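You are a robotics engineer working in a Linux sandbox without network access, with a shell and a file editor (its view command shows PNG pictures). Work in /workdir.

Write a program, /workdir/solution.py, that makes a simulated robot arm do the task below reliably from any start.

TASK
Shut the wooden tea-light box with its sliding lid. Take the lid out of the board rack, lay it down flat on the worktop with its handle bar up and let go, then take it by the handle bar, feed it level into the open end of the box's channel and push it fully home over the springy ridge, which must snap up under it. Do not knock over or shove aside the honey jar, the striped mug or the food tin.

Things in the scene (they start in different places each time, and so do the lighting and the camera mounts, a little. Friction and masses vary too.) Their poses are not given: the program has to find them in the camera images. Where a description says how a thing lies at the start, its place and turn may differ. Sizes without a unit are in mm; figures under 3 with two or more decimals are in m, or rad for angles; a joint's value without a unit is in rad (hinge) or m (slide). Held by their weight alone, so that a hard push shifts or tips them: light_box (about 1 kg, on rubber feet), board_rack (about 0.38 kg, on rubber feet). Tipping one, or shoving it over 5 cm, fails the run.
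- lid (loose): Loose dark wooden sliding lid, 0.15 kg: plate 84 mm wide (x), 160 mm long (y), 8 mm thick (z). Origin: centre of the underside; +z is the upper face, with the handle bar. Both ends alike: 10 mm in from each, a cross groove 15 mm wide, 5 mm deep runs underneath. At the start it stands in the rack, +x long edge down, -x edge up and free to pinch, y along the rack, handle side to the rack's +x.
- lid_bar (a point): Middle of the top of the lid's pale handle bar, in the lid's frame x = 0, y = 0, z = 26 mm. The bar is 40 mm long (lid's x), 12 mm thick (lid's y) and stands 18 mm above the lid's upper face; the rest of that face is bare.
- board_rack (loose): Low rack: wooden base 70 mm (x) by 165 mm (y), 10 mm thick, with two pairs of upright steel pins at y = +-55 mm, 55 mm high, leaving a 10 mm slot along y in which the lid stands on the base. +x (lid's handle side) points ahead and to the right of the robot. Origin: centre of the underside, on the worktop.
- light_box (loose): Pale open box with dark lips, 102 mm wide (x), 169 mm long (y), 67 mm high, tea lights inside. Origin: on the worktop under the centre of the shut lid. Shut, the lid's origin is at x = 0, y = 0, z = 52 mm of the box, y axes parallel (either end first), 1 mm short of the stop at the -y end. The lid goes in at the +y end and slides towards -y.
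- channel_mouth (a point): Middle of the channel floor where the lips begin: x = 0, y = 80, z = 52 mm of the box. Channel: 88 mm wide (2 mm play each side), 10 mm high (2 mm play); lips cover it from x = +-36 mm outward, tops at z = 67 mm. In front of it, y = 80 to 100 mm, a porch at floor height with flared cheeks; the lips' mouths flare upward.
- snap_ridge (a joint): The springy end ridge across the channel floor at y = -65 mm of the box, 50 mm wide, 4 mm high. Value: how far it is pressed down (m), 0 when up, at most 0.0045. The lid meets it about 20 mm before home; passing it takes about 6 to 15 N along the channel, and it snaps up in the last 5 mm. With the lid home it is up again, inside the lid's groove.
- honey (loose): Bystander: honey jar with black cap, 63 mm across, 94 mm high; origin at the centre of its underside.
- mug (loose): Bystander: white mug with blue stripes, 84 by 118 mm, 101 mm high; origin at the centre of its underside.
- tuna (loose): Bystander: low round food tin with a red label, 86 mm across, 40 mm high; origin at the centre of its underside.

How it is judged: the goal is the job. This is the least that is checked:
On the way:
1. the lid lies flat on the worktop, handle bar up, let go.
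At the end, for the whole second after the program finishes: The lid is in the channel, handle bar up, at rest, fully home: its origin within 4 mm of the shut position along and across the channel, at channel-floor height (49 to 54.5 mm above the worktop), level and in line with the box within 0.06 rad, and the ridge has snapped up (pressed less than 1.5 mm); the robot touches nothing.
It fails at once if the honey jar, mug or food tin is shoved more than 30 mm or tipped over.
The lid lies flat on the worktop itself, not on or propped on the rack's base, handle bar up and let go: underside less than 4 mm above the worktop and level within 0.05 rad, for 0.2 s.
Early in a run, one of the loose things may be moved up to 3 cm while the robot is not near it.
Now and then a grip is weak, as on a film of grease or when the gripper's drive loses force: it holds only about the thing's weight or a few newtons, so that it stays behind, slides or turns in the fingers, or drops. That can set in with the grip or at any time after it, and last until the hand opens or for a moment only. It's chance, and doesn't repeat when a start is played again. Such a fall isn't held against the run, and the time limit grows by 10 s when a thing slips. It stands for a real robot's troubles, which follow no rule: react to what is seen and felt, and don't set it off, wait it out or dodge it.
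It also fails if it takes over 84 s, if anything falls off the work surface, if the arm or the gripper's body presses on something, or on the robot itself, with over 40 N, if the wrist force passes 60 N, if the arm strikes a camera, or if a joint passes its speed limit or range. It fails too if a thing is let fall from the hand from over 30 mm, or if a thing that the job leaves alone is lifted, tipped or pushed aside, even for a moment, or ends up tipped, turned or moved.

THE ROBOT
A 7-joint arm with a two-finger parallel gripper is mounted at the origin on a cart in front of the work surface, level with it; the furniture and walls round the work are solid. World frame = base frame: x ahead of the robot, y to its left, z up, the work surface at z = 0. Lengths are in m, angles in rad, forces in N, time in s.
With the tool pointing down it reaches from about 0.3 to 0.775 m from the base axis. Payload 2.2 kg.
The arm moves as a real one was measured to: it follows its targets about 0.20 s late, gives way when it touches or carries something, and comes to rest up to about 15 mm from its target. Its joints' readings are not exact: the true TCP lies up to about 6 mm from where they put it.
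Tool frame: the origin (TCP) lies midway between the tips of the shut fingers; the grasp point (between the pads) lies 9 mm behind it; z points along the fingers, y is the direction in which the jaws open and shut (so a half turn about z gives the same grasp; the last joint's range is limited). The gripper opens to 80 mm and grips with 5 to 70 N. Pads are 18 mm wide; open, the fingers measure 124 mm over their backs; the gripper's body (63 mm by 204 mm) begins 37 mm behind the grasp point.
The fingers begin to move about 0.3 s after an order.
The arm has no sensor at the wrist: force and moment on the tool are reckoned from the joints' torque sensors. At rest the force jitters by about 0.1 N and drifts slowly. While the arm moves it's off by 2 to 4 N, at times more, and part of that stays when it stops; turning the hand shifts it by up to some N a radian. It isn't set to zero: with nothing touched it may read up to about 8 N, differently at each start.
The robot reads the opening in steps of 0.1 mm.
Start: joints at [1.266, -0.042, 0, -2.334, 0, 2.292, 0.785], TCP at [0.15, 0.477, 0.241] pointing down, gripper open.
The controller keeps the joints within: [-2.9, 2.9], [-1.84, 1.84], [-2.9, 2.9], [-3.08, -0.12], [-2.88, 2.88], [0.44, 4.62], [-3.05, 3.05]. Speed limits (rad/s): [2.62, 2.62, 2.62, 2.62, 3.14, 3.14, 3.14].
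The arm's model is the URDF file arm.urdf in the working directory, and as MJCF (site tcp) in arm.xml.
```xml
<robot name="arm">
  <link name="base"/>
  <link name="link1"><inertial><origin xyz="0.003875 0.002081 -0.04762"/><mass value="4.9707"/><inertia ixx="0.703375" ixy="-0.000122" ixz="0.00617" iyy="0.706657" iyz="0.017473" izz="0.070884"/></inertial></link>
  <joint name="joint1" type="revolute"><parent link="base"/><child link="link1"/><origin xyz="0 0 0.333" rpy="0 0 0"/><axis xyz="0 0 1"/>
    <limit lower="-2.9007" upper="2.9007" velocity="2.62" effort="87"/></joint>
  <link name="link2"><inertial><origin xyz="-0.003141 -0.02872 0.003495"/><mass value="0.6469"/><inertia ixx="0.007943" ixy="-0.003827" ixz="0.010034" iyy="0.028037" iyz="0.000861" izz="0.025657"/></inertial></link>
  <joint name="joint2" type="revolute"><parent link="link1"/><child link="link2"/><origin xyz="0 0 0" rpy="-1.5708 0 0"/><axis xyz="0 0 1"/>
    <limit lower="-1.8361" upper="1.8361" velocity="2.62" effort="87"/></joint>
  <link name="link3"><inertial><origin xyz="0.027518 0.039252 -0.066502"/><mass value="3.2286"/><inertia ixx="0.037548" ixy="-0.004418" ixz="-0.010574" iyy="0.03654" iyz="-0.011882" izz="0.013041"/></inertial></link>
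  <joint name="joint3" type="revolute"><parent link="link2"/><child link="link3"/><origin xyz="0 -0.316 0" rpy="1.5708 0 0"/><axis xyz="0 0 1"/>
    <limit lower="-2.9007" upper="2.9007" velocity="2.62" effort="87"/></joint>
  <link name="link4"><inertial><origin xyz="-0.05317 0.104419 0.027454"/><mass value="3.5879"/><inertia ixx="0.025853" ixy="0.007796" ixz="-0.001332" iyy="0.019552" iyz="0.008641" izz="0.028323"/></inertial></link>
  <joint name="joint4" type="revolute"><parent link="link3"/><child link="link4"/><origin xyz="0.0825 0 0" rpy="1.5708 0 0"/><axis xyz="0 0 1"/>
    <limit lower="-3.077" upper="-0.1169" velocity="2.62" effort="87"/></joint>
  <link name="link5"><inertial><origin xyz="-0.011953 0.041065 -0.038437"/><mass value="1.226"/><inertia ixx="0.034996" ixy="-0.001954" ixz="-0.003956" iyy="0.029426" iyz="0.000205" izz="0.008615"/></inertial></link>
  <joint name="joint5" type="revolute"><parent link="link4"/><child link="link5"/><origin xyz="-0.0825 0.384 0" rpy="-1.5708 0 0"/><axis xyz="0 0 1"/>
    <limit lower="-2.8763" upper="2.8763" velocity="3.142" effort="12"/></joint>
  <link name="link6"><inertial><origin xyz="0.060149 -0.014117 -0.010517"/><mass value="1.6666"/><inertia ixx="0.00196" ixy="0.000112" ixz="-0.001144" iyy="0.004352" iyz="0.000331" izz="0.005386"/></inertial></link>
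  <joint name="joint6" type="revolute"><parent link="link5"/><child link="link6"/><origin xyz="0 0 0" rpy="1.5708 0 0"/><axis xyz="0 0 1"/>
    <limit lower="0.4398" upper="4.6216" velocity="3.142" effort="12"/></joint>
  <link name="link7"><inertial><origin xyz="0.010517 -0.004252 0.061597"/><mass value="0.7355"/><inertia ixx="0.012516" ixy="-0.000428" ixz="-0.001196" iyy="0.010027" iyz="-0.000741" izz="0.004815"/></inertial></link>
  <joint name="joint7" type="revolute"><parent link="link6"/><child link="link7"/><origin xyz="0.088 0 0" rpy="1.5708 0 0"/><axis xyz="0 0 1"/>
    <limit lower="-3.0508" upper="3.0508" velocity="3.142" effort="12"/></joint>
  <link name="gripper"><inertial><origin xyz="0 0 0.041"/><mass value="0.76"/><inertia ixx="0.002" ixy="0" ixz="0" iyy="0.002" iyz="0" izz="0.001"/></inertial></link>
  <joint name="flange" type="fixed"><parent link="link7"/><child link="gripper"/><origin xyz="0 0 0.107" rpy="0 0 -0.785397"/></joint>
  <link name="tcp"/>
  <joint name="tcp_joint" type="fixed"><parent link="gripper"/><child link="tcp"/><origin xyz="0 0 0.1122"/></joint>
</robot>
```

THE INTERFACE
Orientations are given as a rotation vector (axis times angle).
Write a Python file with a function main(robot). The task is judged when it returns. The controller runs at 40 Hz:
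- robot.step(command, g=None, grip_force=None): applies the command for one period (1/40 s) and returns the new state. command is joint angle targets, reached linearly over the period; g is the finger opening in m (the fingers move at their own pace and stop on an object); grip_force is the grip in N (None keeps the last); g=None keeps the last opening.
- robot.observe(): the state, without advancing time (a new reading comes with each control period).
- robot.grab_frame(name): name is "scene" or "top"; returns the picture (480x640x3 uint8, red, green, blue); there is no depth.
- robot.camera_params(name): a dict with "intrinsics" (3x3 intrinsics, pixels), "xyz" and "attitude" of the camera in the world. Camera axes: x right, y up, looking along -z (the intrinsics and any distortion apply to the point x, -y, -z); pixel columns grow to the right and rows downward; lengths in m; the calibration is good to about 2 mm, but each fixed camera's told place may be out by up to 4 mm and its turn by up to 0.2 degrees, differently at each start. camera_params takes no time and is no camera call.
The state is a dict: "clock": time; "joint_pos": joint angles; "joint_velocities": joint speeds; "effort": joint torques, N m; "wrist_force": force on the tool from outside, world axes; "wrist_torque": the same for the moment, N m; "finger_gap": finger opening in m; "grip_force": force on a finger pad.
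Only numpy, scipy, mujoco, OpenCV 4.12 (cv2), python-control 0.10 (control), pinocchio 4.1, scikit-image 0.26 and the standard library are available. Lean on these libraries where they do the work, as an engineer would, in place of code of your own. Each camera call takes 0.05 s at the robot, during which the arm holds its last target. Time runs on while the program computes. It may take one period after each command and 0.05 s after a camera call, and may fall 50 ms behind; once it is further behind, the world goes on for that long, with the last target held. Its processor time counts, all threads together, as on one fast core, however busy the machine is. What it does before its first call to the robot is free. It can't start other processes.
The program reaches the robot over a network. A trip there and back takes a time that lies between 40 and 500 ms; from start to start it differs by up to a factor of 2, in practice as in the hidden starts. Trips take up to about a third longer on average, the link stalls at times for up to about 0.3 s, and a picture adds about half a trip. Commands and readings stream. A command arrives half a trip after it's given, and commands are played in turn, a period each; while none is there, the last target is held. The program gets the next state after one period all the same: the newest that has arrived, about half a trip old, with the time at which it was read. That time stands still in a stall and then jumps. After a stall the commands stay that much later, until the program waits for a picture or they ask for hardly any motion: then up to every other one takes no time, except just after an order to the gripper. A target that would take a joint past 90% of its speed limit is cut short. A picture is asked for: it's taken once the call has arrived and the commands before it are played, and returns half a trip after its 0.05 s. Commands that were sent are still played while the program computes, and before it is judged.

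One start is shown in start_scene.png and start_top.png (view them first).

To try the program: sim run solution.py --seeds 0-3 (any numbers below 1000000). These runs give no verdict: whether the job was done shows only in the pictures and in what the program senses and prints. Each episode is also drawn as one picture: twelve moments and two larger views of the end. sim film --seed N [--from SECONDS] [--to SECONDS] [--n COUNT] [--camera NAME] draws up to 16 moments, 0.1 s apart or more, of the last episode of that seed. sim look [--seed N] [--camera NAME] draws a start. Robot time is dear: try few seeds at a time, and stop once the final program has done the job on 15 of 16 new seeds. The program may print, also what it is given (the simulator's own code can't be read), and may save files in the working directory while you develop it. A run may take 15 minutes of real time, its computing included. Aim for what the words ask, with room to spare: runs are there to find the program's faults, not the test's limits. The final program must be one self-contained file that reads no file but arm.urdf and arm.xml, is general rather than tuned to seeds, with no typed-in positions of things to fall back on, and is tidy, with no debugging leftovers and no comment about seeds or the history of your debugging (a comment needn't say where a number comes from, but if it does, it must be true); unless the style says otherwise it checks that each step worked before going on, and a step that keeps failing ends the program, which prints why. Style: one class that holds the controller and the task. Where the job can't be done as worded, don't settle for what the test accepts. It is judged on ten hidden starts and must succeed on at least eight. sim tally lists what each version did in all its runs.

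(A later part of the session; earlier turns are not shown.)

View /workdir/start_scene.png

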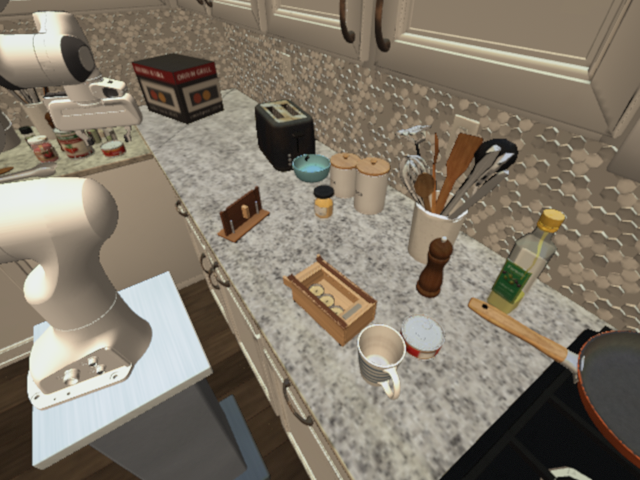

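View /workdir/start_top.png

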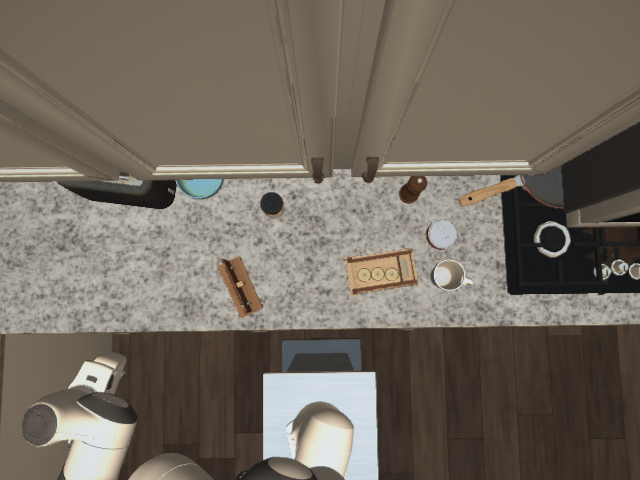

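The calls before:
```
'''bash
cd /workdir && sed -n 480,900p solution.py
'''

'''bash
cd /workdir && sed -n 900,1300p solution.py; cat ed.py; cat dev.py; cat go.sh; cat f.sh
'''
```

```text
        self.fresh = True
        self.park = np.array(self.state["joint_pos"])
        self.targets = deque([self.park] * LAGS.stop, LAGS.stop)    # newest first
        self.trim = np.zeros(7)         # integrated torque correction
        self.push = np.zeros(3)         # force that the tool is to exert
        self.opening = 0.08
        self.held = None                # the lid in the tool frame, while gripped
        self.grip_gap = 0.0
        self.skew = np.zeros(3)         # place seen by the cameras less place read from the joints
        self.box = self.rack = self.lid = self.honey = self.cups = self.clutter = None
        self.laid_down = False

    # ---------------------------------------------------------- kinematics

    def fk(self, q):
        self.data.qpos[:] = q
        mujoco.mj_kinematics(self.model, self.data)
        return self.frame(self.data.site("tcp"))

    @staticmethod
    def frame(item):
        T = np.eye(4)
        T[:3, :3], T[:3, 3] = item.xmat.reshape(3, 3), item.xpos
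        return T

    def jacobian(self, point):
        """Jacobian of a point on the hand, at the joint angles last given to fk."""
        mujoco.mj_comPos(self.model, self.data)
        J = np.zeros((6, 7))
        mujoco.mj_jac(self.model, self.data, J[:3], J[3:], point, self.model.body("gripper").id)
        return J

    def ik(self, goal, q, relax=0):
        """Joint angles near q for a pose; `relax` steps also ease the posture."""
        for i in range(relax + 20):
            T = self.fk(q)
            error = np.r_[goal[:3, 3] - T[:3, 3], cv2.Rodrigues(goal[:3, :3] @ T[:3, :3].T)[0].ravel()]
            if i >= relax and abs(error).max() < 1e-5:
                return q
            J = self.jacobian(T[:3, 3].copy())
            drift = 0.15 * POSTURE_PULL * (EASY_POSTURE - q) * (i < relax)
            step = drift + J.T @ np.linalg.solve(J @ J.T + 1e-5 * np.eye(6), error - J @ drift)
            q = np.clip(q + step / max(1, abs(step).max() / 0.3), JOINT_LOW, JOINT_HIGH)
        return None

    def route(self, q, goals, relax=0):
        """Joint path along straight lines through the poses, or None."""
        path = [q]
        for goal in goals:
            start = self.fk(path[-1])
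            turn = np.linalg.norm(rotvec_of(start[:3, :3].T @ goal[:3, :3]))
            count = int(max(np.linalg.norm((goal - start)[:3, 3]) / 0.02, turn / 0.12)) + 2
            for u in np.arange(1, count + 1) / count:
                q = self.ik(blend(start, goal, u), path[-1], relax)
                if q is None or abs(q - path[-1]).max() > 0.5:
                    return None
                path.append(q)
        return np.array(path)

    def hand(self):
        return self.fk(self.state["joint_pos"])

    def aim(self):
        return self.fk(self.targets[0])

    # ---------------------------------------------------------- controller

    def servo(self, target, correct=True):
        """Follow the target for one period.

        The command is offset so that the arm's spring supplies the torque for
        damping, friction and load.  With `correct`, the remaining error is fed
        back; without, the arm yields to what it touches.
        """
        past = np.array(self.targets)
        self.targets.appendleft(target)
        speed = (target - past[0]) / DT
        acceleration = np.clip((speed - (past[1] - past[2]) / DT) / (2 * DT), -15, 15)

        T = self.fk(target)
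        J = self.jacobian(apply(T, FLANGE))
        stiffness = JOINT_STIFFNESS + J.T @ FLANGE_STIFFNESS @ J
        load = self.push + Z * (HAND_SAG + LID_WEIGHT * (self.held is not None))
        torque = (JOINT_DAMPING + J.T @ FLANGE_DAMPING @ J) @ speed + self.jacobian(T[:3, 3].copy())[:3].T @ load
        mujoco.mj_forward(self.model, self.data)
        inertial = np.zeros(7)
        mujoco.mj_mulM(self.model, self.data, inertial, acceleration)

        error = np.zeros(7)
        if correct and self.fresh:
            # The link's delay varies, so compare with the nearest recent stretch of the path.
            starts, chords = past[LAGS][:-1], np.diff(past[LAGS], axis=0)
            offsets = self.state["joint_pos"] - starts
            shares = np.clip(np.sum(offsets * chords, 1) / (np.sum(chords ** 2, 1) + 1e-12), 0, 1)
            error = np.clip(min(shares[:, None] * chords - offsets, key=np.linalg.norm), -0.02, 0.02)
            self.trim = np.clip(self.trim + 2.0 * DT * stiffness @ error, -1.5 * FRICTION, 1.5 * FRICTION)
        torque += 0.7 * inertial + self.trim + 0.5 * stiffness @ error
        torque += 0.85 * FRICTION * np.clip((speed + 1.5 * error) / 0.004, -1, 1)

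        clock = self.state["clock"]
        self.state = self.robot.step(target + np.linalg.solve(stiffness, torque), self.opening, GRIP_FORCE)
        self.fresh = self.state["clock"] > clock

    def lid_lost(self):
        return self.held is not None and self.state["finger_gap"] < 0.5 * self.grip_gap

    def check_grip(self):
        if self.lid_lost():
            self.held = None
            raise RuntimeError("the lid slipped out of the fingers")

    def hold(self, seconds, correct=True):
        for _ in range(round(seconds / DT)):
            self.servo(self.targets[0], correct)

    def settle(self, tolerance=0.8 * MM, patience=1.0):
        """Wait until the hand rests on its target."""
        self.hold(0.15)
        for _ in range(round(patience / DT)):
            miss = inverse(self.aim()) @ self.hand()
            off = max(np.linalg.norm(miss[:3, 3]), 0.25 * np.linalg.norm(rotvec_of(miss[:3, :3])))
            if self.fresh and off < tolerance and abs(self.state["joint_velocities"]).max() < 0.015:
                return
            self.hold(DT)

    def play(self, path, speed, correct=True):
        """Run a joint path from rest to rest at a mean tool speed; brake if the lid is lost."""
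        steps = np.diff(path, axis=0)
        places = np.array([self.fk(q)[:3, 3] for q in path])
        spans = np.maximum(np.linalg.norm(np.diff(places, axis=0), axis=1) / speed, abs(steps).max(1) / 0.9) + 1e-6
        headings = steps / (np.linalg.norm(steps, axis=1, keepdims=True) + 1e-4)
        bends = np.linalg.norm(np.diff(headings, axis=0), axis=1)
        spans *= 1 + np.r_[bends, 0] + np.r_[0, bends]
        curve = CubicSpline(np.r_[0, np.cumsum(spans)] / spans.sum(), path)
        share, pace = 0.0, 1.0
        while share < 1 and pace > 0:
            share += pace * DT / (spans.sum() + 0.3)
            self.servo(curve(ease(share)), correct)
            pace -= 0.1 * self.lid_lost()
        self.check_grip()

    def move(self, *goals, speed=0.15, correct=True):
        path = self.route(self.targets[0], goals)
        if path is None:
            raise RuntimeError("a straight move is out of reach")
        self.play(path, speed, correct)

    def reach_for(self, goal, near):
        q = self.ik(goal, near)
        if q is None:
            raise RuntimeError("a straight move is out of reach")
        return q

    def feel(self, direction, length, speed):
        """Creep until something resists; return the hand's pose there, or None."""
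        start, travelled = self.aim(), 0.0
        resistance = []
        while travelled < length:
            # While the link stalls nothing is felt, so the hand waits.
            travelled += self.fresh * speed * DT * min(1, (len(resistance) + 1) / 5)
            self.servo(self.reach_for(shifted(start, travelled * direction), self.targets[0]))
            self.check_grip()
            if self.held is None and self.state["grip_force"] > 0.5:
                return self.hand()
            if self.fresh:
                resistance.append(-self.state["wrist_force"] @ direction)
            # The wrist reading drifts, so it is compared with its own recent past.
            if len(resistance) > 8 and min(resistance[-2:]) - np.median(resistance[-30:-6]) > 2.8:
                return self.hand()
        return None

    def set_fingers(self, opening):
        """Move the fingers and wait until they stop."""
        self.opening = opening
        self.hold(0.45, correct=False)
        gaps = deque([np.inf], 4)
        for _ in range(round(1.5 / DT)):
            self.hold(DT, correct=False)
            if self.fresh:
                gaps.append(self.state["finger_gap"])
            on_bar = opening == 0 and np.ptp(gaps) < 0.25 * MM and gaps[-1] < self.grip_gap + 3 * MM
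            if on_bar or abs(gaps[-1] - opening) < 2 * MM:
                return

    # ----------------------------------------------------------- perception

    def arm_solids(self):
        hand = shifted(self.hand(), self.skew)
        links = [(self.frame(self.data.body(name)), hull) for name, hull in LINKS.items()]
        return links + [(hand, hull) for hull in (HAND_BODY, HAND_NECK, FINGERS)]

    def solids(self, subject):
        """Whatever may hide the subject from a camera."""
        solids = self.arm_solids()
        if self.cups is not None:
            solids += [upright(p, CUP, -8 * MM) for p in self.cups]
        if subject != "box" and self.box is not None:
            solids += [(self.box, wall) for wall in BOX_WALLS]
        if subject != "lid" and self.lid is not None:
            solids += [(self.lid, LID_HULL), (self.lid, BAR)]
        return solids

    def fit(self, name, guess, spread, cameras=None):
        return fit_pose(cameras or list(self.cameras.values()), name, guess, np.array(spread), self.solids(name))

    def take_pictures(self):
        self.hold(DT, correct=False)
        for name, camera in self.cameras.items():
            camera.features = features_of(self.robot.grab_frame(name), camera)
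        self.state = self.robot.observe()

    def search_fixture(self, name):
        """Find the box or the rack anywhere in the top picture."""
        top = self.cameras["top"]
        wood = np.clip(plan_view(top, 0.06 if name == "box" else 0.01)[..., WOODY] / 0.3, 0, 1)
        if name == "box":
            middle = find_rectangle(wood, 0.102, 0.189, np.arange(0, np.pi, 0.08), 0.02)[0]
            guesses = [middle @ pose(rotvec=turn * Z) @ pose(-5.5 * MM * Y) for turn in (0, np.pi)]
        else:
            # The rack's handle side points ahead and to the right.
            wood[distance(PLAN_GRID + 0.03 * Z, self.box, BOX_HULL) < 0.02] = 0
            guesses = [find_rectangle(wood, 0.07, 0.165, np.arange(-0.75 * np.pi, 0.25 * np.pi, 0.08), 0.015)[0]]
        fits = [self.fit(name, guess, (0.01, 0.01, 0, 0, 0, 0.1), [top]) for guess in guesses]
        return max(fits, key=lambda fit: fit[2])

    def locate_bystanders(self):
        """Find the jar, the mug and the tin; one that is hidden keeps its place."""
        top = self.cameras["top"]
        plan = plan_view(top, HONEY.height)
        black = (plan[..., BRIGHT] < 0.3) & (plan[..., WOODY] < 0.4 * plan[..., BRIGHT])
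        jars = roundness(plan, 0.06) * cv2.blur(black.astype(np.float32), (11, 11))
        rims = roundness(plan_view(top, CUP.height), 0.082)

        def best(response, known):
            near = True if known is None else np.linalg.norm(PLAN_GRID - known, axis=2) < 0.045
            place, score = peak_of(response * near)
            score *= not hidden(np.array([place + 0.1 * Z]), top.T[:3, 3], self.arm_solids())[0]
            if score < 0.5 and known is None:
                raise RuntimeError("the jar, the mug or the tin cannot be seen")
            response[np.linalg.norm(PLAN_GRID - place, axis=2) < 0.06] = 0
            return place if score >= 0.5 else known

        self.honey = best(jars, self.honey)
        self.cups = [best(rims, known) for known in self.cups or (None, None)]

    def survey(self):
        """First look at the scene: find everything and align the cameras."""
        self.take_pictures()
        self.locate_bystanders()
        for name in ("box", "rack"):
            T, _, share = self.search_fixture(name)
            if share < 0.5:
                raise RuntimeError(f"the {name} cannot be seen")
            setattr(self, name, T)
        self.lid = self.rack @ LID_IN_RACK
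        found = align_cameras(list(self.cameras.values()), {"box": self.box, "rack": self.rack}, self.solids("box"))
        self.box, self.rack = found["box"], found["rack"]
        self.locate_bystanders()
        self.lid = self.best_lid_fit(self.lid_guesses(anywhere=False), 40, 0.5)
        if self.lid is None:
            raise RuntimeError("the lid cannot be seen in the rack")
        known = [upright(self.honey, HONEY, 8 * MM), (self.box, BOX_HULL), (self.rack, RACK_BASE), (self.lid, PLATE)]
        self.clutter = find_clutter(self.cameras["top"], known + [upright(p, CUP) for p in self.cups])

    def track_fixture(self, name):
        """Follow the box or the rack if it has moved; say whether it was seen."""
        spread = (0.004, 0.004, 0, 0, 0, 0.03)
        known = getattr(self, name)

        def guesses():
            yield known
            yield self.search_fixture(name)[0]
            for length, heading in itertools.product((0.012, 0.026), (-Y, Y, X, -X, X + Y, X - Y, Y - X, -X - Y)):
                yield known @ pose(length * heading)

        T, support, share = known, 0, 0
        for guess in guesses():
            found = self.fit(name, guess, spread)
            if found[2] > share + 0.06 and np.linalg.norm((found[0] - known)[:3, 3]) < 0.06:
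                T, support, share = found
            if share > 0.86:
                break
        seen = share > 0.6 and support > 25
        if seen:
            setattr(self, name, T)
        return seen

    def refresh(self):
        """Update the things that may have moved since the last pictures."""
        self.locate_bystanders()
        self.track_fixture("box")
        self.track_fixture("rack")

    def lid_guesses(self, anywhere):
        """Poses that the loose lid may have, likeliest first, with their spread."""
        loose = (0.01, 0.01, 0.005, 0.05, 0.05, 0.1)
        if self.lid_in_channel():
            travel = self.lid_in_box()[1, 3]
            for y in (max(travel, 0), travel + 0.01, travel + 0.02):
                yield self.in_line(shifted(LID_SHUT, y * Y)), (0.002, 0.01, 0.002, 0.02, 0.005, 0.01)
        if self.lid[2, 2] > 0.5:
            yield self.lid, loose
        for along in (0, -0.015, 0.015, -0.03, 0.03):
            yield self.rack @ LID_IN_RACK @ pose(along * Y), (0.002, 0.01, 0.002, 0.01, 0.03, 0.005)
        if not anywhere:
            return
        flats = []
        for height in (0.008, 0.06):
            dark = np.clip(1 - plan_view(self.cameras["top"], height)[..., BRIGHT] / 0.6, 0, 0.6)
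            dark[(PLAN_GRID[..., 0] < WORKTOP_EDGE) | (self.clutter[0] < 0.01)] = 0.2
            flat = find_rectangle(dark, 0.082, 0.158, np.arange(0, np.pi, 0.1), 0.02)[0]
            flats.append(shifted(flat, (height - 0.008) * Z))
            yield flats[-1], loose
        for flat, tilt, axis in itertools.product(flats, (0.25, 0.5), (X, -X, Y, -Y)):
            rise = np.sin(tilt) * abs(axis @ (0.08, 0.042, 0))
            yield shifted(flat, rise * Z) @ pose(rotvec=tilt * axis), (0.01, 0.01, 0.015, 0.2, 0.2, 0.1)

    def best_lid_fit(self, guesses, least_support, least_share):
        """The best supported fit among (pose, spread) guesses, or None."""
        best, best_share = None, least_share
        for guess, spread in guesses:
            T, support, share = self.fit("lid", guess, spread)
            sunk = min(distance(T[:3, 3], self.box, BOX_WALLS[0]), apply(T, LID_POINTS)[:, 2].min()) < -8 * MM
            if support > least_support and share > best_share and not sunk:
                best, best_share = T, share
            if best_share > 0.78:
                break
        return best

    def look_for_lid(self):
        """Look from where the arm is, and if need be with the arm out of the way."""
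        self.settle(3 * MM, 0.3)
        lid = None
        if not self.lid_in_channel():
            self.take_pictures()
            self.refresh()
            lid = self.best_lid_fit(self.lid_guesses(anywhere=False), 70, 0.72)
        if lid is None:
            self.travel(self.park)
            self.take_pictures()
            self.refresh()
            lid = self.best_lid_fit(self.lid_guesses(anywhere=True), 40, 0.5)
            if lid is None:
                raise RuntimeError("the lid cannot be found")
            bar = apply(lid, [[0, 0, BAR[1, 2]]])
            top = self.cameras["top"]
            if lid[2, 2] > 0.7 and sample(top.features, project(top.K, top.T, bar[None]))[0, 0, BRIGHT] < 0.3:
                raise RuntimeError("the lid lies with its handle down, where the hand cannot turn it")
        self.lid = lid
        if self.lid_in_channel() and not self.track_fixture("box"):
            raise RuntimeError("the box cannot be seen under its lid")

    def measure_grip(self):
        """Measure how the lid sits in the hand; say whether it was seen."""
        self.take_pictures()
        self.check_grip()
        hand = self.hand()
        slides = [pose(d * axis) for d in (0.01, -0.01, 0.02, -0.02) for axis in (X, Z)]
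        pivots = [pose(-9 * MM * Z, side * angle * Y) @ pose(9 * MM * Z)
                  for angle in (0.2, 0.45, 0.7, 1.0, 1.3, 1.55) for side in (1, -1)]
        guesses = [(hand @ self.held, (0.006, 0.006, 0.005, 0.006, 0.02, 0.006))]
        guesses += [(hand @ slip @ self.held, (0.006, 0.006, 0.005, 0.006, 0.1, 0.006)) for slip in slides + pivots]
        lid = self.best_lid_fit(guesses, 22, 0.55)
        if lid is not None:
            self.held = inverse(hand) @ lid
        self.lid = hand @ self.held
        return lid is not None

    # ------------------------------------------------------------- planning

    def room(self, points, with_lid=False, with_box=True):
        """Distance of each point from the nearest thing on or above the worktop."""
        solids = [(self.rack, part) for part in (RACK_BASE, *RACK_PINS)] + [(np.eye(4), CUPBOARDS)]
        solids += [(self.lid, PLATE)] * with_lid + [(self.box, BOX_HULL)] * with_box
        cells = np.clip((points[..., :2] - PLAN_GRID[0, 0, :2]) // PLAN_CELL, 0, np.array(PLAN_GRID.shape[:2]) - 1)
        cells = tuple(np.moveaxis(cells.astype(int), -1, 0))
        return np.min([distance(points, *solid) for solid in solids]
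                      + [round_distance(points, p, CUP) for p in self.cups]
                      + [round_distance(points, self.honey, HONEY)]
                      + [prism_distance(sideways[cells], points[..., 2] - height)
                         for sideways, height in zip(self.clutter, CLUTTER_HEIGHTS)], axis=0)

    def path_room(self, path, held=None, with_lid=False):
        """Least room round the wrist, the hand and a carried lid along a joint path."""
        arm, carried = [], []
        for q in path:
            hand = self.fk(q)
            arm += [apply(hand, HAND_POINTS)]
            arm += [apply(self.frame(self.data.body(name)), p) for name, p in WRIST_POINTS.items()]
            carried += [apply(hand @ held, LID_POINTS)] if held is not None else []
        arm = np.vstack(arm)
        return min(self.room(np.vstack([arm] + carried), with_lid).min(),
                   distance(arm, np.eye(4), COLUMN).min(), arm[:, 2].min() + 15 * MM)

    def travel(self, goal):
        """Go to joint angles with the hand empty, by the first way that has room."""
        def room_along(path):
            tips = np.vstack([apply(self.fk(q), lattice(FINGERS, (1, 2, 2))) for q in path])
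            return min(self.path_room(path, with_lid=True), self.room(tips, True).min(), tips[:, 2].min())

        start = self.targets[0]
        rise, over, drop = (self.ik(shifted(self.fk(q), 0.06 * Z), q) for q in (start, (start + goal) / 2, goal))
        inward = -self.fk(start)[:3, 3] * [1, 1, 0]
        tuck = self.ik(shifted(self.fk(start), 0.2 * inward + 0.02 * Z), start)
        enough = min(0.025, room_along([start, goal]) - 2 * MM)
        best, best_room = None, min(0.0, enough)
        for via in ([], [over], [tuck], [rise], [drop], [rise, over, drop], [tuck, drop], [rise, self.park]):
            if any(q is None for q in via):
                continue
            stops = np.array([start, *via, goal])
            knots = np.r_[0, np.cumsum(np.linalg.norm(np.diff(stops, axis=0), axis=1) + 0.1)]
            path = PchipInterpolator(knots / knots[-1], stops)(np.linspace(0, 1, 24))
            if (room := room_along(path)) > best_room:
                best, best_room = path, room
            if best_room >= enough:
                break
        if best is None:
            raise RuntimeError("no free way for the arm")
        self.play(best, speed=0.35)
        self.settle(3 * MM, 0.4)
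```

```text

    def grasp_options(self, tilts, turns=(0, np.pi), sidesteps=(0.0,)):
        """Ways to take the lid where it is, best first.

        With a sidestep the hand keeps off-centre, away from a neighbour, and
        the closing fingers draw the lid across.
        """
        options, standing = [], self.lid[2, 2] < 0.5
        for tilt, turn, sidestep in itertools.product(tilts, turns, sidesteps):
            grasp = bar_grasp(tilt, turn)
            entry = grasp @ pose(sidestep * Y)
            contact = shifted(self.lid @ entry, -self.skew)
            if contact[2, 2] > -0.5:
                continue
            near = backed_off(contact, 30 * MM)
            hover = shifted(near, (0.075 if standing else 0.02) * Z)
            seed = EASY_POSTURE + np.arctan2(hover[1, 3], hover[0, 3]) * np.eye(7)[0]
            seed[6] = wrap(seed[6] + yaw_of(self.fk(seed)) - yaw_of(hover))
            q = self.ik(hover, seed, relax=25)
            path = None if q is None else self.route(q, [near, contact])
            if path is not None:
                room = self.path_room(path)
                merit = (min(room, 0.022) - 0.02 * abs(tilt - tilts[0]) - 0.5 * abs(sidestep)
                         - 0.001 * abs(q[6] - self.targets[0][6]))
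                span = 12 * MM if abs(np.sin(turn)) < 0.5 else 40 * MM
                play = 32 * MM + 0.4 * abs(sidestep) if standing else 42 * MM
                options.append(SimpleNamespace(grasp=grasp, entry=entry, path=path, room=room, merit=merit,
                                               span=span, opening=min(span + play, 0.078)))
        return sorted((o for o in options if o.room > 3 * MM), key=lambda o: -o.merit)

    def lifted(self, hand, held, height=CARRY_HEIGHT):
        """The hand raised until the lid's lowest point is at a height."""
        return shifted(hand, (height - apply(hand @ held, LID_POINTS)[:, 2].min()) * Z)

    def plan_laying(self, q, held, patience):
        """Choose a free spot and a way there for the lid held at joint angles q.

        The spot must leave room for the hand as it is, and for the upright hand
        that takes the lid again.  Up to `patience` spots are tried; the plan's
        joint path ends just above the chosen one.
        """
        lid = self.fk(q) @ held
        centres = lattice(cuboid((325, 595), (-150, 540), (0, 0)), (10, 24, 1))
        centres = centres[(self.room(centres) > 0.055) & (apply(inverse(self.box), centres)[:, 1] > 0.05)]
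        points = np.vstack([LID_POINTS, apply(inverse(held), HAND_POINTS[::2]),
                            apply(backed_off(bar_grasp(0, 0), TIP_GAP), HAND_FACE)])
        spots = []
        for turn in np.arange(-2.1, 2.2, 0.3):
            yaw = yaw_of(lid) + turn
            placed = centres[:, None] + apply(pose(rotvec=yaw * Z), points)
            room = np.minimum(self.room(placed).min(1), placed[:, :len(LID_POINTS), 0].min(1) - WORKTOP_EDGE)
            cost = (np.linalg.norm(centres - lid[:3, 3], axis=1) + 0.07 * abs(turn)
                    + 0.3 * np.linalg.norm(centres - (self.box @ feed_pose(FEED_START))[:3, 3], axis=1)
                    + 0.04 * abs(wrap(yaw - yaw_of(self.box), np.pi)) + 12 * np.maximum(0.04 - room, 0))
            spots += [(cost[i], pose(centres[i], yaw * Z)) for i in np.argsort(cost)[:18:2] if room[i] > 0.012]
        best = None
        for count, (_, spot) in enumerate(sorted(spots, key=lambda s: s[0])[:patience]):
            if count >= 12 and best is not None and best.merit > 12 * MM:
                break
            down = spot @ inverse(held)
            across = self.route(q, [self.lifted(down, held, CARRY_HEIGHT + 10 * MM)], relax=2)
            descent = None if across is None else self.route(across[-1], [shifted(down, 25 * MM * Z)])
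            landing = None if descent is None else self.route(descent[-1], [down, *retreat(down)])
            if landing is None:
                continue
            path = np.vstack([across, descent[1:]])
            room = min(self.path_room(across, held) + 10 * MM, self.path_room([*descent, *landing], held))
            slack = np.minimum(landing - JOINT_LOW, JOINT_HIGH - landing).min()
            merit = min(room, 20 * MM, 10 * MM + 0.07 * slack) - 2.5 * MM * abs(np.diff(path, axis=0)).max(1).sum()
            if room > 6 * MM and (best is None or merit > best.merit):
                best = SimpleNamespace(spot=spot, path=path, merit=merit)
        return best

    # ----------------------------------------------------------------- task

    def grip(self, option, touch=True):
        """From the hover pose, put the fingers round the bar and close them."""
        self.grip_gap = option.span
        contact = shifted(self.lid @ option.entry, -self.skew)
        inward = contact[:3, 2]
        slant = abs(inward @ self.lid[:3, 2])
        gap = TIP_GAP if slant > 0.95 else 0.5 * TIP_GAP
        self.move(backed_off(contact, 30 * MM), backed_off(contact, 12 * MM / slant), speed=0.1)
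        self.settle(1.5 * MM, 0.5)
        if touch:
            touched = self.feel(inward, 24 * MM / slant, speed=0.016)
            if touched is None:
                raise RuntimeError("the fingers did not find the lid's face")
            depth = (touched - contact)[:3, 3] @ inward
            contact = backed_off(contact, -depth)
        self.move(backed_off(contact, gap / slant), speed=0.04)
        self.settle(patience=0.5)
        for _ in range(TRIES):
            self.set_fingers(0.0)
            self.hold(0.1, correct=False)
            if abs(self.state["finger_gap"] - self.grip_gap) > 3 * MM:
                raise RuntimeError("the fingers missed the bar")
            if self.state["grip_force"] > 0.5 * GRIP_FORCE:
                self.held = inverse(backed_off(option.grasp, gap / slant))
                return
            self.set_fingers(self.grip_gap + 10 * MM)
        raise RuntimeError("the grip stays weak")

    def let_go(self):
        """Open the fingers and draw the hand back clear of the lid."""
        self.held = None
        self.push = np.zeros(3)
        self.set_fingers(self.grip_gap + 26 * MM)
        self.move(*retreat(self.aim()))

    def approach(self, choose):
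        """Hover over the lid, and choose afresh if something has moved meanwhile."""
        for _ in range(TRIES):
            option = choose()
            self.opening = option.opening
            self.travel(option.path[0])
            if self.lid_in_channel():
                return option
            before = np.array([self.lid[:3, 3], self.honey])
            self.take_pictures()
            self.refresh()
            lid = self.best_lid_fit(self.lid_guesses(anywhere=False), 20, 0.6)
            if lid is None:
                raise RuntimeError("the lid is not where it was")
            self.lid = lid
            if np.linalg.norm([lid[:3, 3], self.honey] - before, axis=1).max() < 6 * MM:
                return option
        raise RuntimeError("the lid keeps moving")

    def choose_fetch(self):
        """A grasp from which the lid can be laid flat."""
        if self.lid[2, 2] < 0.5:
            options = self.grasp_options(np.radians([45, 51, 57, 62, 67]), sidesteps=(0, -10 * MM, 10 * MM))
        else:
            options = self.grasp_options(np.radians([0, 25, -25]), np.arange(4) * np.pi / 2)
        best, best_merit = None, -np.inf
        for option in options[:6]:
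            if option.merit + 14 * MM < best_merit:
                break
            held = inverse(backed_off(option.grasp, TIP_GAP))
            lift = self.route(option.path[-1], [self.lifted(self.fk(option.path[-1]), held)])
            plan = None if lift is None else self.plan_laying(lift[-1], held, patience=25)
            if plan is not None and option.merit + plan.merit > best_merit:
                best, best_merit = option, option.merit + plan.merit
        if best is None:
            raise RuntimeError("there is no room to take the lid and lay it down")
        return best

    def lay_down(self):
        """Lift the held lid clear, lay it flat on a free spot and let go."""
        self.move(self.lifted(self.aim(), self.held), speed=0.07)
        self.settle(2 * MM, 0.3)
        self.measure_grip()
        self.refresh()
        if apply(self.lid, LID_POINTS)[:, 2].min() < CARRY_HEIGHT - 8 * MM:
            self.move(self.lifted(self.aim(), self.held), speed=0.07)
        plan = self.plan_laying(self.targets[0], self.held, patience=100)
        if plan is None:
            raise RuntimeError("there is no room to lay the lid down")
        self.play(plan.path, speed=0.3)
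        self.settle(2 * MM, 0.3)
        self.measure_grip()
        path = self.route(self.targets[0], [shifted(plan.spot, 12 * MM * Z) @ inverse(self.held)])
        if path is not None and self.path_room(path) > 3 * MM:
            self.play(path, speed=0.08)
        touched = self.feel(-Z, apply(self.aim() @ self.held, LID_POINTS)[:, 2].min() + 15 * MM, speed=0.02)
        if touched is None:
            raise RuntimeError("the lid did not come to rest")
        self.lid = touched @ self.held
        self.let_go()

    def choose_upright(self):
        options = self.grasp_options([0.0])
        if not options:
            raise RuntimeError("there is no room for the hand over the lid")
        return options[0]

    def in_line(self, relative):
        """A lid pose given in the box's frame, with whichever end first suits the lid."""
        ahead = self.box[:3, 1] @ self.lid[:3, 1] > 0
        return self.box @ relative @ pose(rotvec=0 * Z if ahead else np.pi * Z)

    def hand_for(self, relative):
        return self.in_line(relative) @ inverse(self.held)

    def lid_travel(self):
        """How far the held lid is from shut, along the channel."""
        return (inverse(self.box) @ self.hand() @ self.held)[1, 3]

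    def choose_swing(self):
        """The least swing of the lid's tail that keeps it clear on its way in."""
        def room(swing):
            plate = lattice(PLATE, (9, 17, 1))
            points = np.vstack([apply(self.box @ feed_pose(y, swing), plate) for y in np.linspace(0.1, FEED_START, 6)])
            return self.room(points, with_box=False).min()

        swing = max(np.linspace(-0.16, 0.16, 9), key=lambda s: min(room(s), 10 * MM) - 0.01 * abs(s))
        if room(swing) < -4 * MM:
            raise RuntimeError("something stands in the lid's way into the channel")
        return swing

    def line_up(self, relative, tolerance):
        """Bring the held lid to a pose in the box's frame, checking by eye."""
        for _ in range(TRIES):
            self.move(self.hand_for(relative), speed=0.07)
            self.settle(tolerance / 3)
            seen = self.measure_grip()
            if not (self.track_fixture("box") and seen):
                raise RuntimeError("the lid or the box cannot be seen for lining up")
            goal = self.in_line(relative)
            miss = abs(apply(self.lid, LID_POINTS) - apply(goal, LID_POINTS)).max()
            if miss < tolerance:
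                return
        raise RuntimeError("the lid does not line up with the channel")

    def carry_over(self, relative):
        """Carry the held lid to above a pose in the box's frame, and measure it there."""
        held = self.held
        corners = apply(self.lid, LID_POINTS)
        if distance(corners, self.box, BOX_HULL).min() < 0 and corners[:, 2].min() < 0.02:
            # A lid that leans on the porch may have its end under the lips.
            overlap = BOX_HULL[1, 1] - apply(inverse(self.box), corners)[:, 1].min()
            self.move(shifted(self.aim(), min(overlap, 0.04) * self.box[:3, 1] + 2 * MM * Z), speed=0.04, correct=False)
        hand = self.aim()
        best, best_merit = None, -np.inf
        for height, end in itertools.product((CARRY_HEIGHT + 5 * MM, 0.11), (0, np.pi)):
            start, shut = (self.box @ T @ pose(rotvec=end * Z) @ inverse(held) for T in (relative, LID_SHUT))
            path = self.route(self.targets[0], [self.lifted(T, held, height) for T in (hand, start)], relax=1)
            if path is not None and self.route(path[-1], [shut]) is not None:
                room = self.path_room(path[3:], held)
                merit = min(room, 0.011) - 0.001 * abs(path[-1] - path[0]).max() - 0.01 * height
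                if merit > best_merit:
                    best, best_merit = (path, height), merit
        if best is None:
            raise RuntimeError("the channel is out of reach")
        self.play(best[0], speed=0.18)
        self.lid = self.aim() @ held
        self.line_up(shifted(relative, (best[1] - relative[2, 3]) * Z), 12 * MM)

    def slide(self, goal, swing):
        """Slide the held lid along the channel until `goal` from shut, or until it meets resistance."""
        travel = self.lid_travel()
        self.move(self.hand_for(feed_pose(travel, swing)), speed=0.05, correct=travel > 0.172)
        unloaded = np.array(self.state["wrist_force"])
        resistance = deque([0.0] * 5, 5)
        speed = 0.0
        while travel > goal and min(resistance) < 3.5:
            limit = np.interp(travel - goal, (0, 0.025), (0.015, 0.025 if travel > IN_MOUTH else 0.065))
            speed = min(speed + 0.15 * DT, limit)
            travel -= speed * DT
            # Once the channel guides the lid, the arm only yields.
            self.servo(self.reach_for(self.hand_for(feed_pose(travel, swing)), self.targets[0]), travel > 0.172)
            self.check_grip()
            resistance.append((self.state["wrist_force"] - unloaded) @ self.box[:3, 1])
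        self.hold(0.2, correct=False)

    def box_shift(self):
        """Look how far the box has moved along its channel."""
        before = self.box
        self.take_pictures()
        self.lid = self.hand() @ self.held
        if not self.track_fixture("box"):
            raise RuntimeError("the box is not where it was")
        return -(inverse(before) @ self.box)[1, 3]

    def feed(self, swing=0.0):
        """Feed the held lid in up to the ridge; if it catches, draw it back and say so."""
        start = self.lid_travel()
        for _ in range(TRIES):
            entering = self.lid_travel() > IN_MOUTH + 6 * MM
            self.slide(IN_MOUTH if entering else AT_RIDGE, swing)
            if self.lid_travel() < AT_RIDGE + 6 * MM:
                return True
            # The box slides under a few newtons, so a catch shows best in the picture.
            if self.box_shift() > 2.5 * MM:
                break
        back = np.linspace(self.lid_travel(), start, 6)
        self.move(*[self.hand_for(feed_pose(y, swing)) for y in back], speed=0.06, correct=False)
        return False

    def press_and_push(self, press, until):
        """Push the held lid until it is `until` from shut, or rests on the stop.

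        The ridge resists more than the box's feet grip, so the hand also
        presses down.  That adds friction under the lid, which a small wiggle
        turns sideways.  The push is built up as a force at the tool, since a
        lead in position would tilt the hand.
        """
        forward, followed = -self.box[:3, 1], self.lid_travel()

        def bear(force, down, turn=0.0):
            nonlocal followed
            followed += 0.3 * (self.lid_travel() - followed)
            self.push = force * forward - down * Z
            hand = self.hand_for(shifted(LID_SHUT, followed * Y) @ pose(rotvec=turn * Z))
            self.servo(self.reach_for(hand, self.targets[0]), correct=False)
            self.check_grip()

        self.move(self.hand_for(shifted(LID_SHUT, followed * Y)), correct=False)
        for share in np.linspace(0, 1, 14):
            bear(0, share * press)
        recent = deque([followed] * 9, 9)
        force = 4.0
        for k in range(round(7 / DT)):
            travel = self.lid_travel()
            if self.fresh:
                recent.append(travel)
                speed = (recent[0] - travel) / (8 * DT)
                if travel < until or travel < 1 * MM and speed < 2 * MM and force > 7 and k > 16:
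                    break
                force = np.clip(force + DT * np.interp(speed, (0.002, 0.008, 0.025), (5.5, 0, -25)), 3, 24)
            bear(force, press, WIGGLE * np.sin(2 * np.pi * k / WIGGLE_PERIODS))
        for share in np.minimum(np.linspace(2, 0, 20), 1):
            bear(3 * share, share * press)
        self.hold(0.15, correct=False)

    def push_home(self):
        """Push the lid over the ridge in short goes, watching that the box stays put."""
        for press in (30, 33, 36, 36):
            seating = self.lid_travel() < PAST_RIDGE + 2 * MM
            self.press_and_push(press, -7 * MM if seating else PAST_RIDGE)
            self.box_shift()
            if self.lid_travel() < 0:
                self.let_go()
                return
        raise RuntimeError("the box gives way before the ridge does")

    def shut_box(self):
        """Take the lid from above by its bar, feed it in and push it home."""
        swing = self.choose_swing()
        self.grip(self.approach(self.choose_upright))
        grasp, start = self.held, feed_pose(FEED_START, swing)
        self.carry_over(start)
        for _ in range(TRIES):
            self.line_up(start, 2.5 * MM)
            self.skew = (self.lid - self.hand() @ grasp)[:3, 3]
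            if self.feed(swing):
                return self.push_home()
        raise RuntimeError("the lid keeps jamming in the channel")

    def finish_shutting(self):
        """Take the lid where it sits in the channel and push it the rest of the way."""
        self.grip(self.approach(self.choose_upright), touch=self.lid_in_box()[1, 3] < 0.07)
        self.measure_grip()
        if not self.feed():
            raise RuntimeError("the lid jams in the channel")
        self.push_home()

    def lid_in_box(self):
        return inverse(self.box) @ self.lid

    def lid_in_channel(self):
        relative = self.lid_in_box()
        x, y, z = relative[:3, 3]
        return abs(x) < 7 * MM and -0.02 < y < 0.165 and 0.035 < z < 0.059 and abs(wrap(yaw_of(relative), np.pi)) < 0.12

    def lid_state(self):
        tilt = np.arccos(min(self.lid[2, 2], 1))
        if self.lid_in_channel():
            return "shut" if -4 * MM < self.lid_in_box()[1, 3] < 2 * MM and tilt < 0.05 else "in the channel"
        footprint = apply(self.lid, lattice(PLATE, (9, 17, 1))) * [1, 1, 0] + 5 * MM * Z
        if self.lid[2, 3] < 8 * MM and tilt < 0.05 and distance(footprint, self.rack, RACK_BASE).min() > 0:
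            self.laid_down = True
        if self.laid_down and tilt < 0.5 and self.grasp_options([0.0]):
            return "ready to feed"
        return "to be laid flat"

    def recover(self):
        """After a failed step, leave the lid safely and draw back."""
        self.push = np.zeros(3)
        if self.held is not None:
            self.lid = self.hand() @ self.held
            if not self.lid_in_channel():
                try:
                    return self.lay_down()
                except RuntimeError:
                    if self.held is not None:
                        raise
        self.let_go()

    def run(self):
        steps = {
            "to be laid flat": lambda: (self.grip(self.approach(self.choose_fetch)), self.lay_down()),
            "ready to feed": self.shut_box,
            "in the channel": self.finish_shutting,
        }
        tries = dict.fromkeys(steps, 0)
        self.survey()
        while (state := self.lid_state()) != "shut":
            self.report(f"the lid is {state}")
            tries[state] += 1
            if tries[state] > TRIES:
                raise RuntimeError(f"the lid is still {state} after {TRIES} tries")
            try:
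                steps[state]()
            except RuntimeError as trouble:
                self.report(trouble)
                self.recover()
            self.look_for_lid()
        self.report("the box is shut")

s=open('solution.py').read()
def rep(a,b):
    global s
    assert s.count(a)>=1,a
    s=s.replace(a,b)
def between(a,b,new):
    global s
    i=s.index(a); j=s.index(b,i); s=s[:i]+new+s[j:]
def save(): open('solution.py','w').write(s)
import sys; sys.path.insert(0,'/workdir')
import pickle, numpy as np, solution as S, traceback
def main(robot):
    log=[];pics=[];box={}
    class W:
        observe=staticmethod(robot.observe); camera_params=staticmethod(robot.camera_params)
        def step(s,c,g=None,f=None):
            st=robot.step(c,g,f); t=box['t']; log.append((c,t.targets[0],st,t.push.copy(),t.trim)); return st
        def grab_frame(s,n):
            im=robot.grab_frame(n); t=box['t']; pics.append((n,im,robot.observe(),dict(box=t.box,rack=t.rack,lid=t.lid,held=t.held,cam=t.cameras[n].T,K=t.cameras[n].K,skew=t.skew,honey=t.honey,cups=t.cups))); return im
    t=box['t']=S.LidTask(W()); key='%.5f'%robot.camera_params('scene')['xyz'][0]; print('KEY',key)
    try: t.run()
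    except Exception: print(traceback.format_exc())
    finally: pickle.dump((log,pics),open(f'data/r{key}.pkl','wb'))
#!/bin/bash
sim run ${2:-dev.py} --seeds $1 > o.txt; cat o.txt
python - <<'P'
import re,os
for s,k in re.findall(r'seed (\d+):(?:(?!seed \d+:).)*?KEY (\S+)',open('o.txt').read(),re.S):
    if os.path.exists(f'data/r{k}.pkl'): os.rename(f'data/r{k}.pkl',f'data/run{s}.pkl')
P
grep -vE "lid guess|track rack|KEY|spot|travel room|track box \[ ?-?0\.[0-9]* +-?0\.[0-9 ]*\]" o.txt
```

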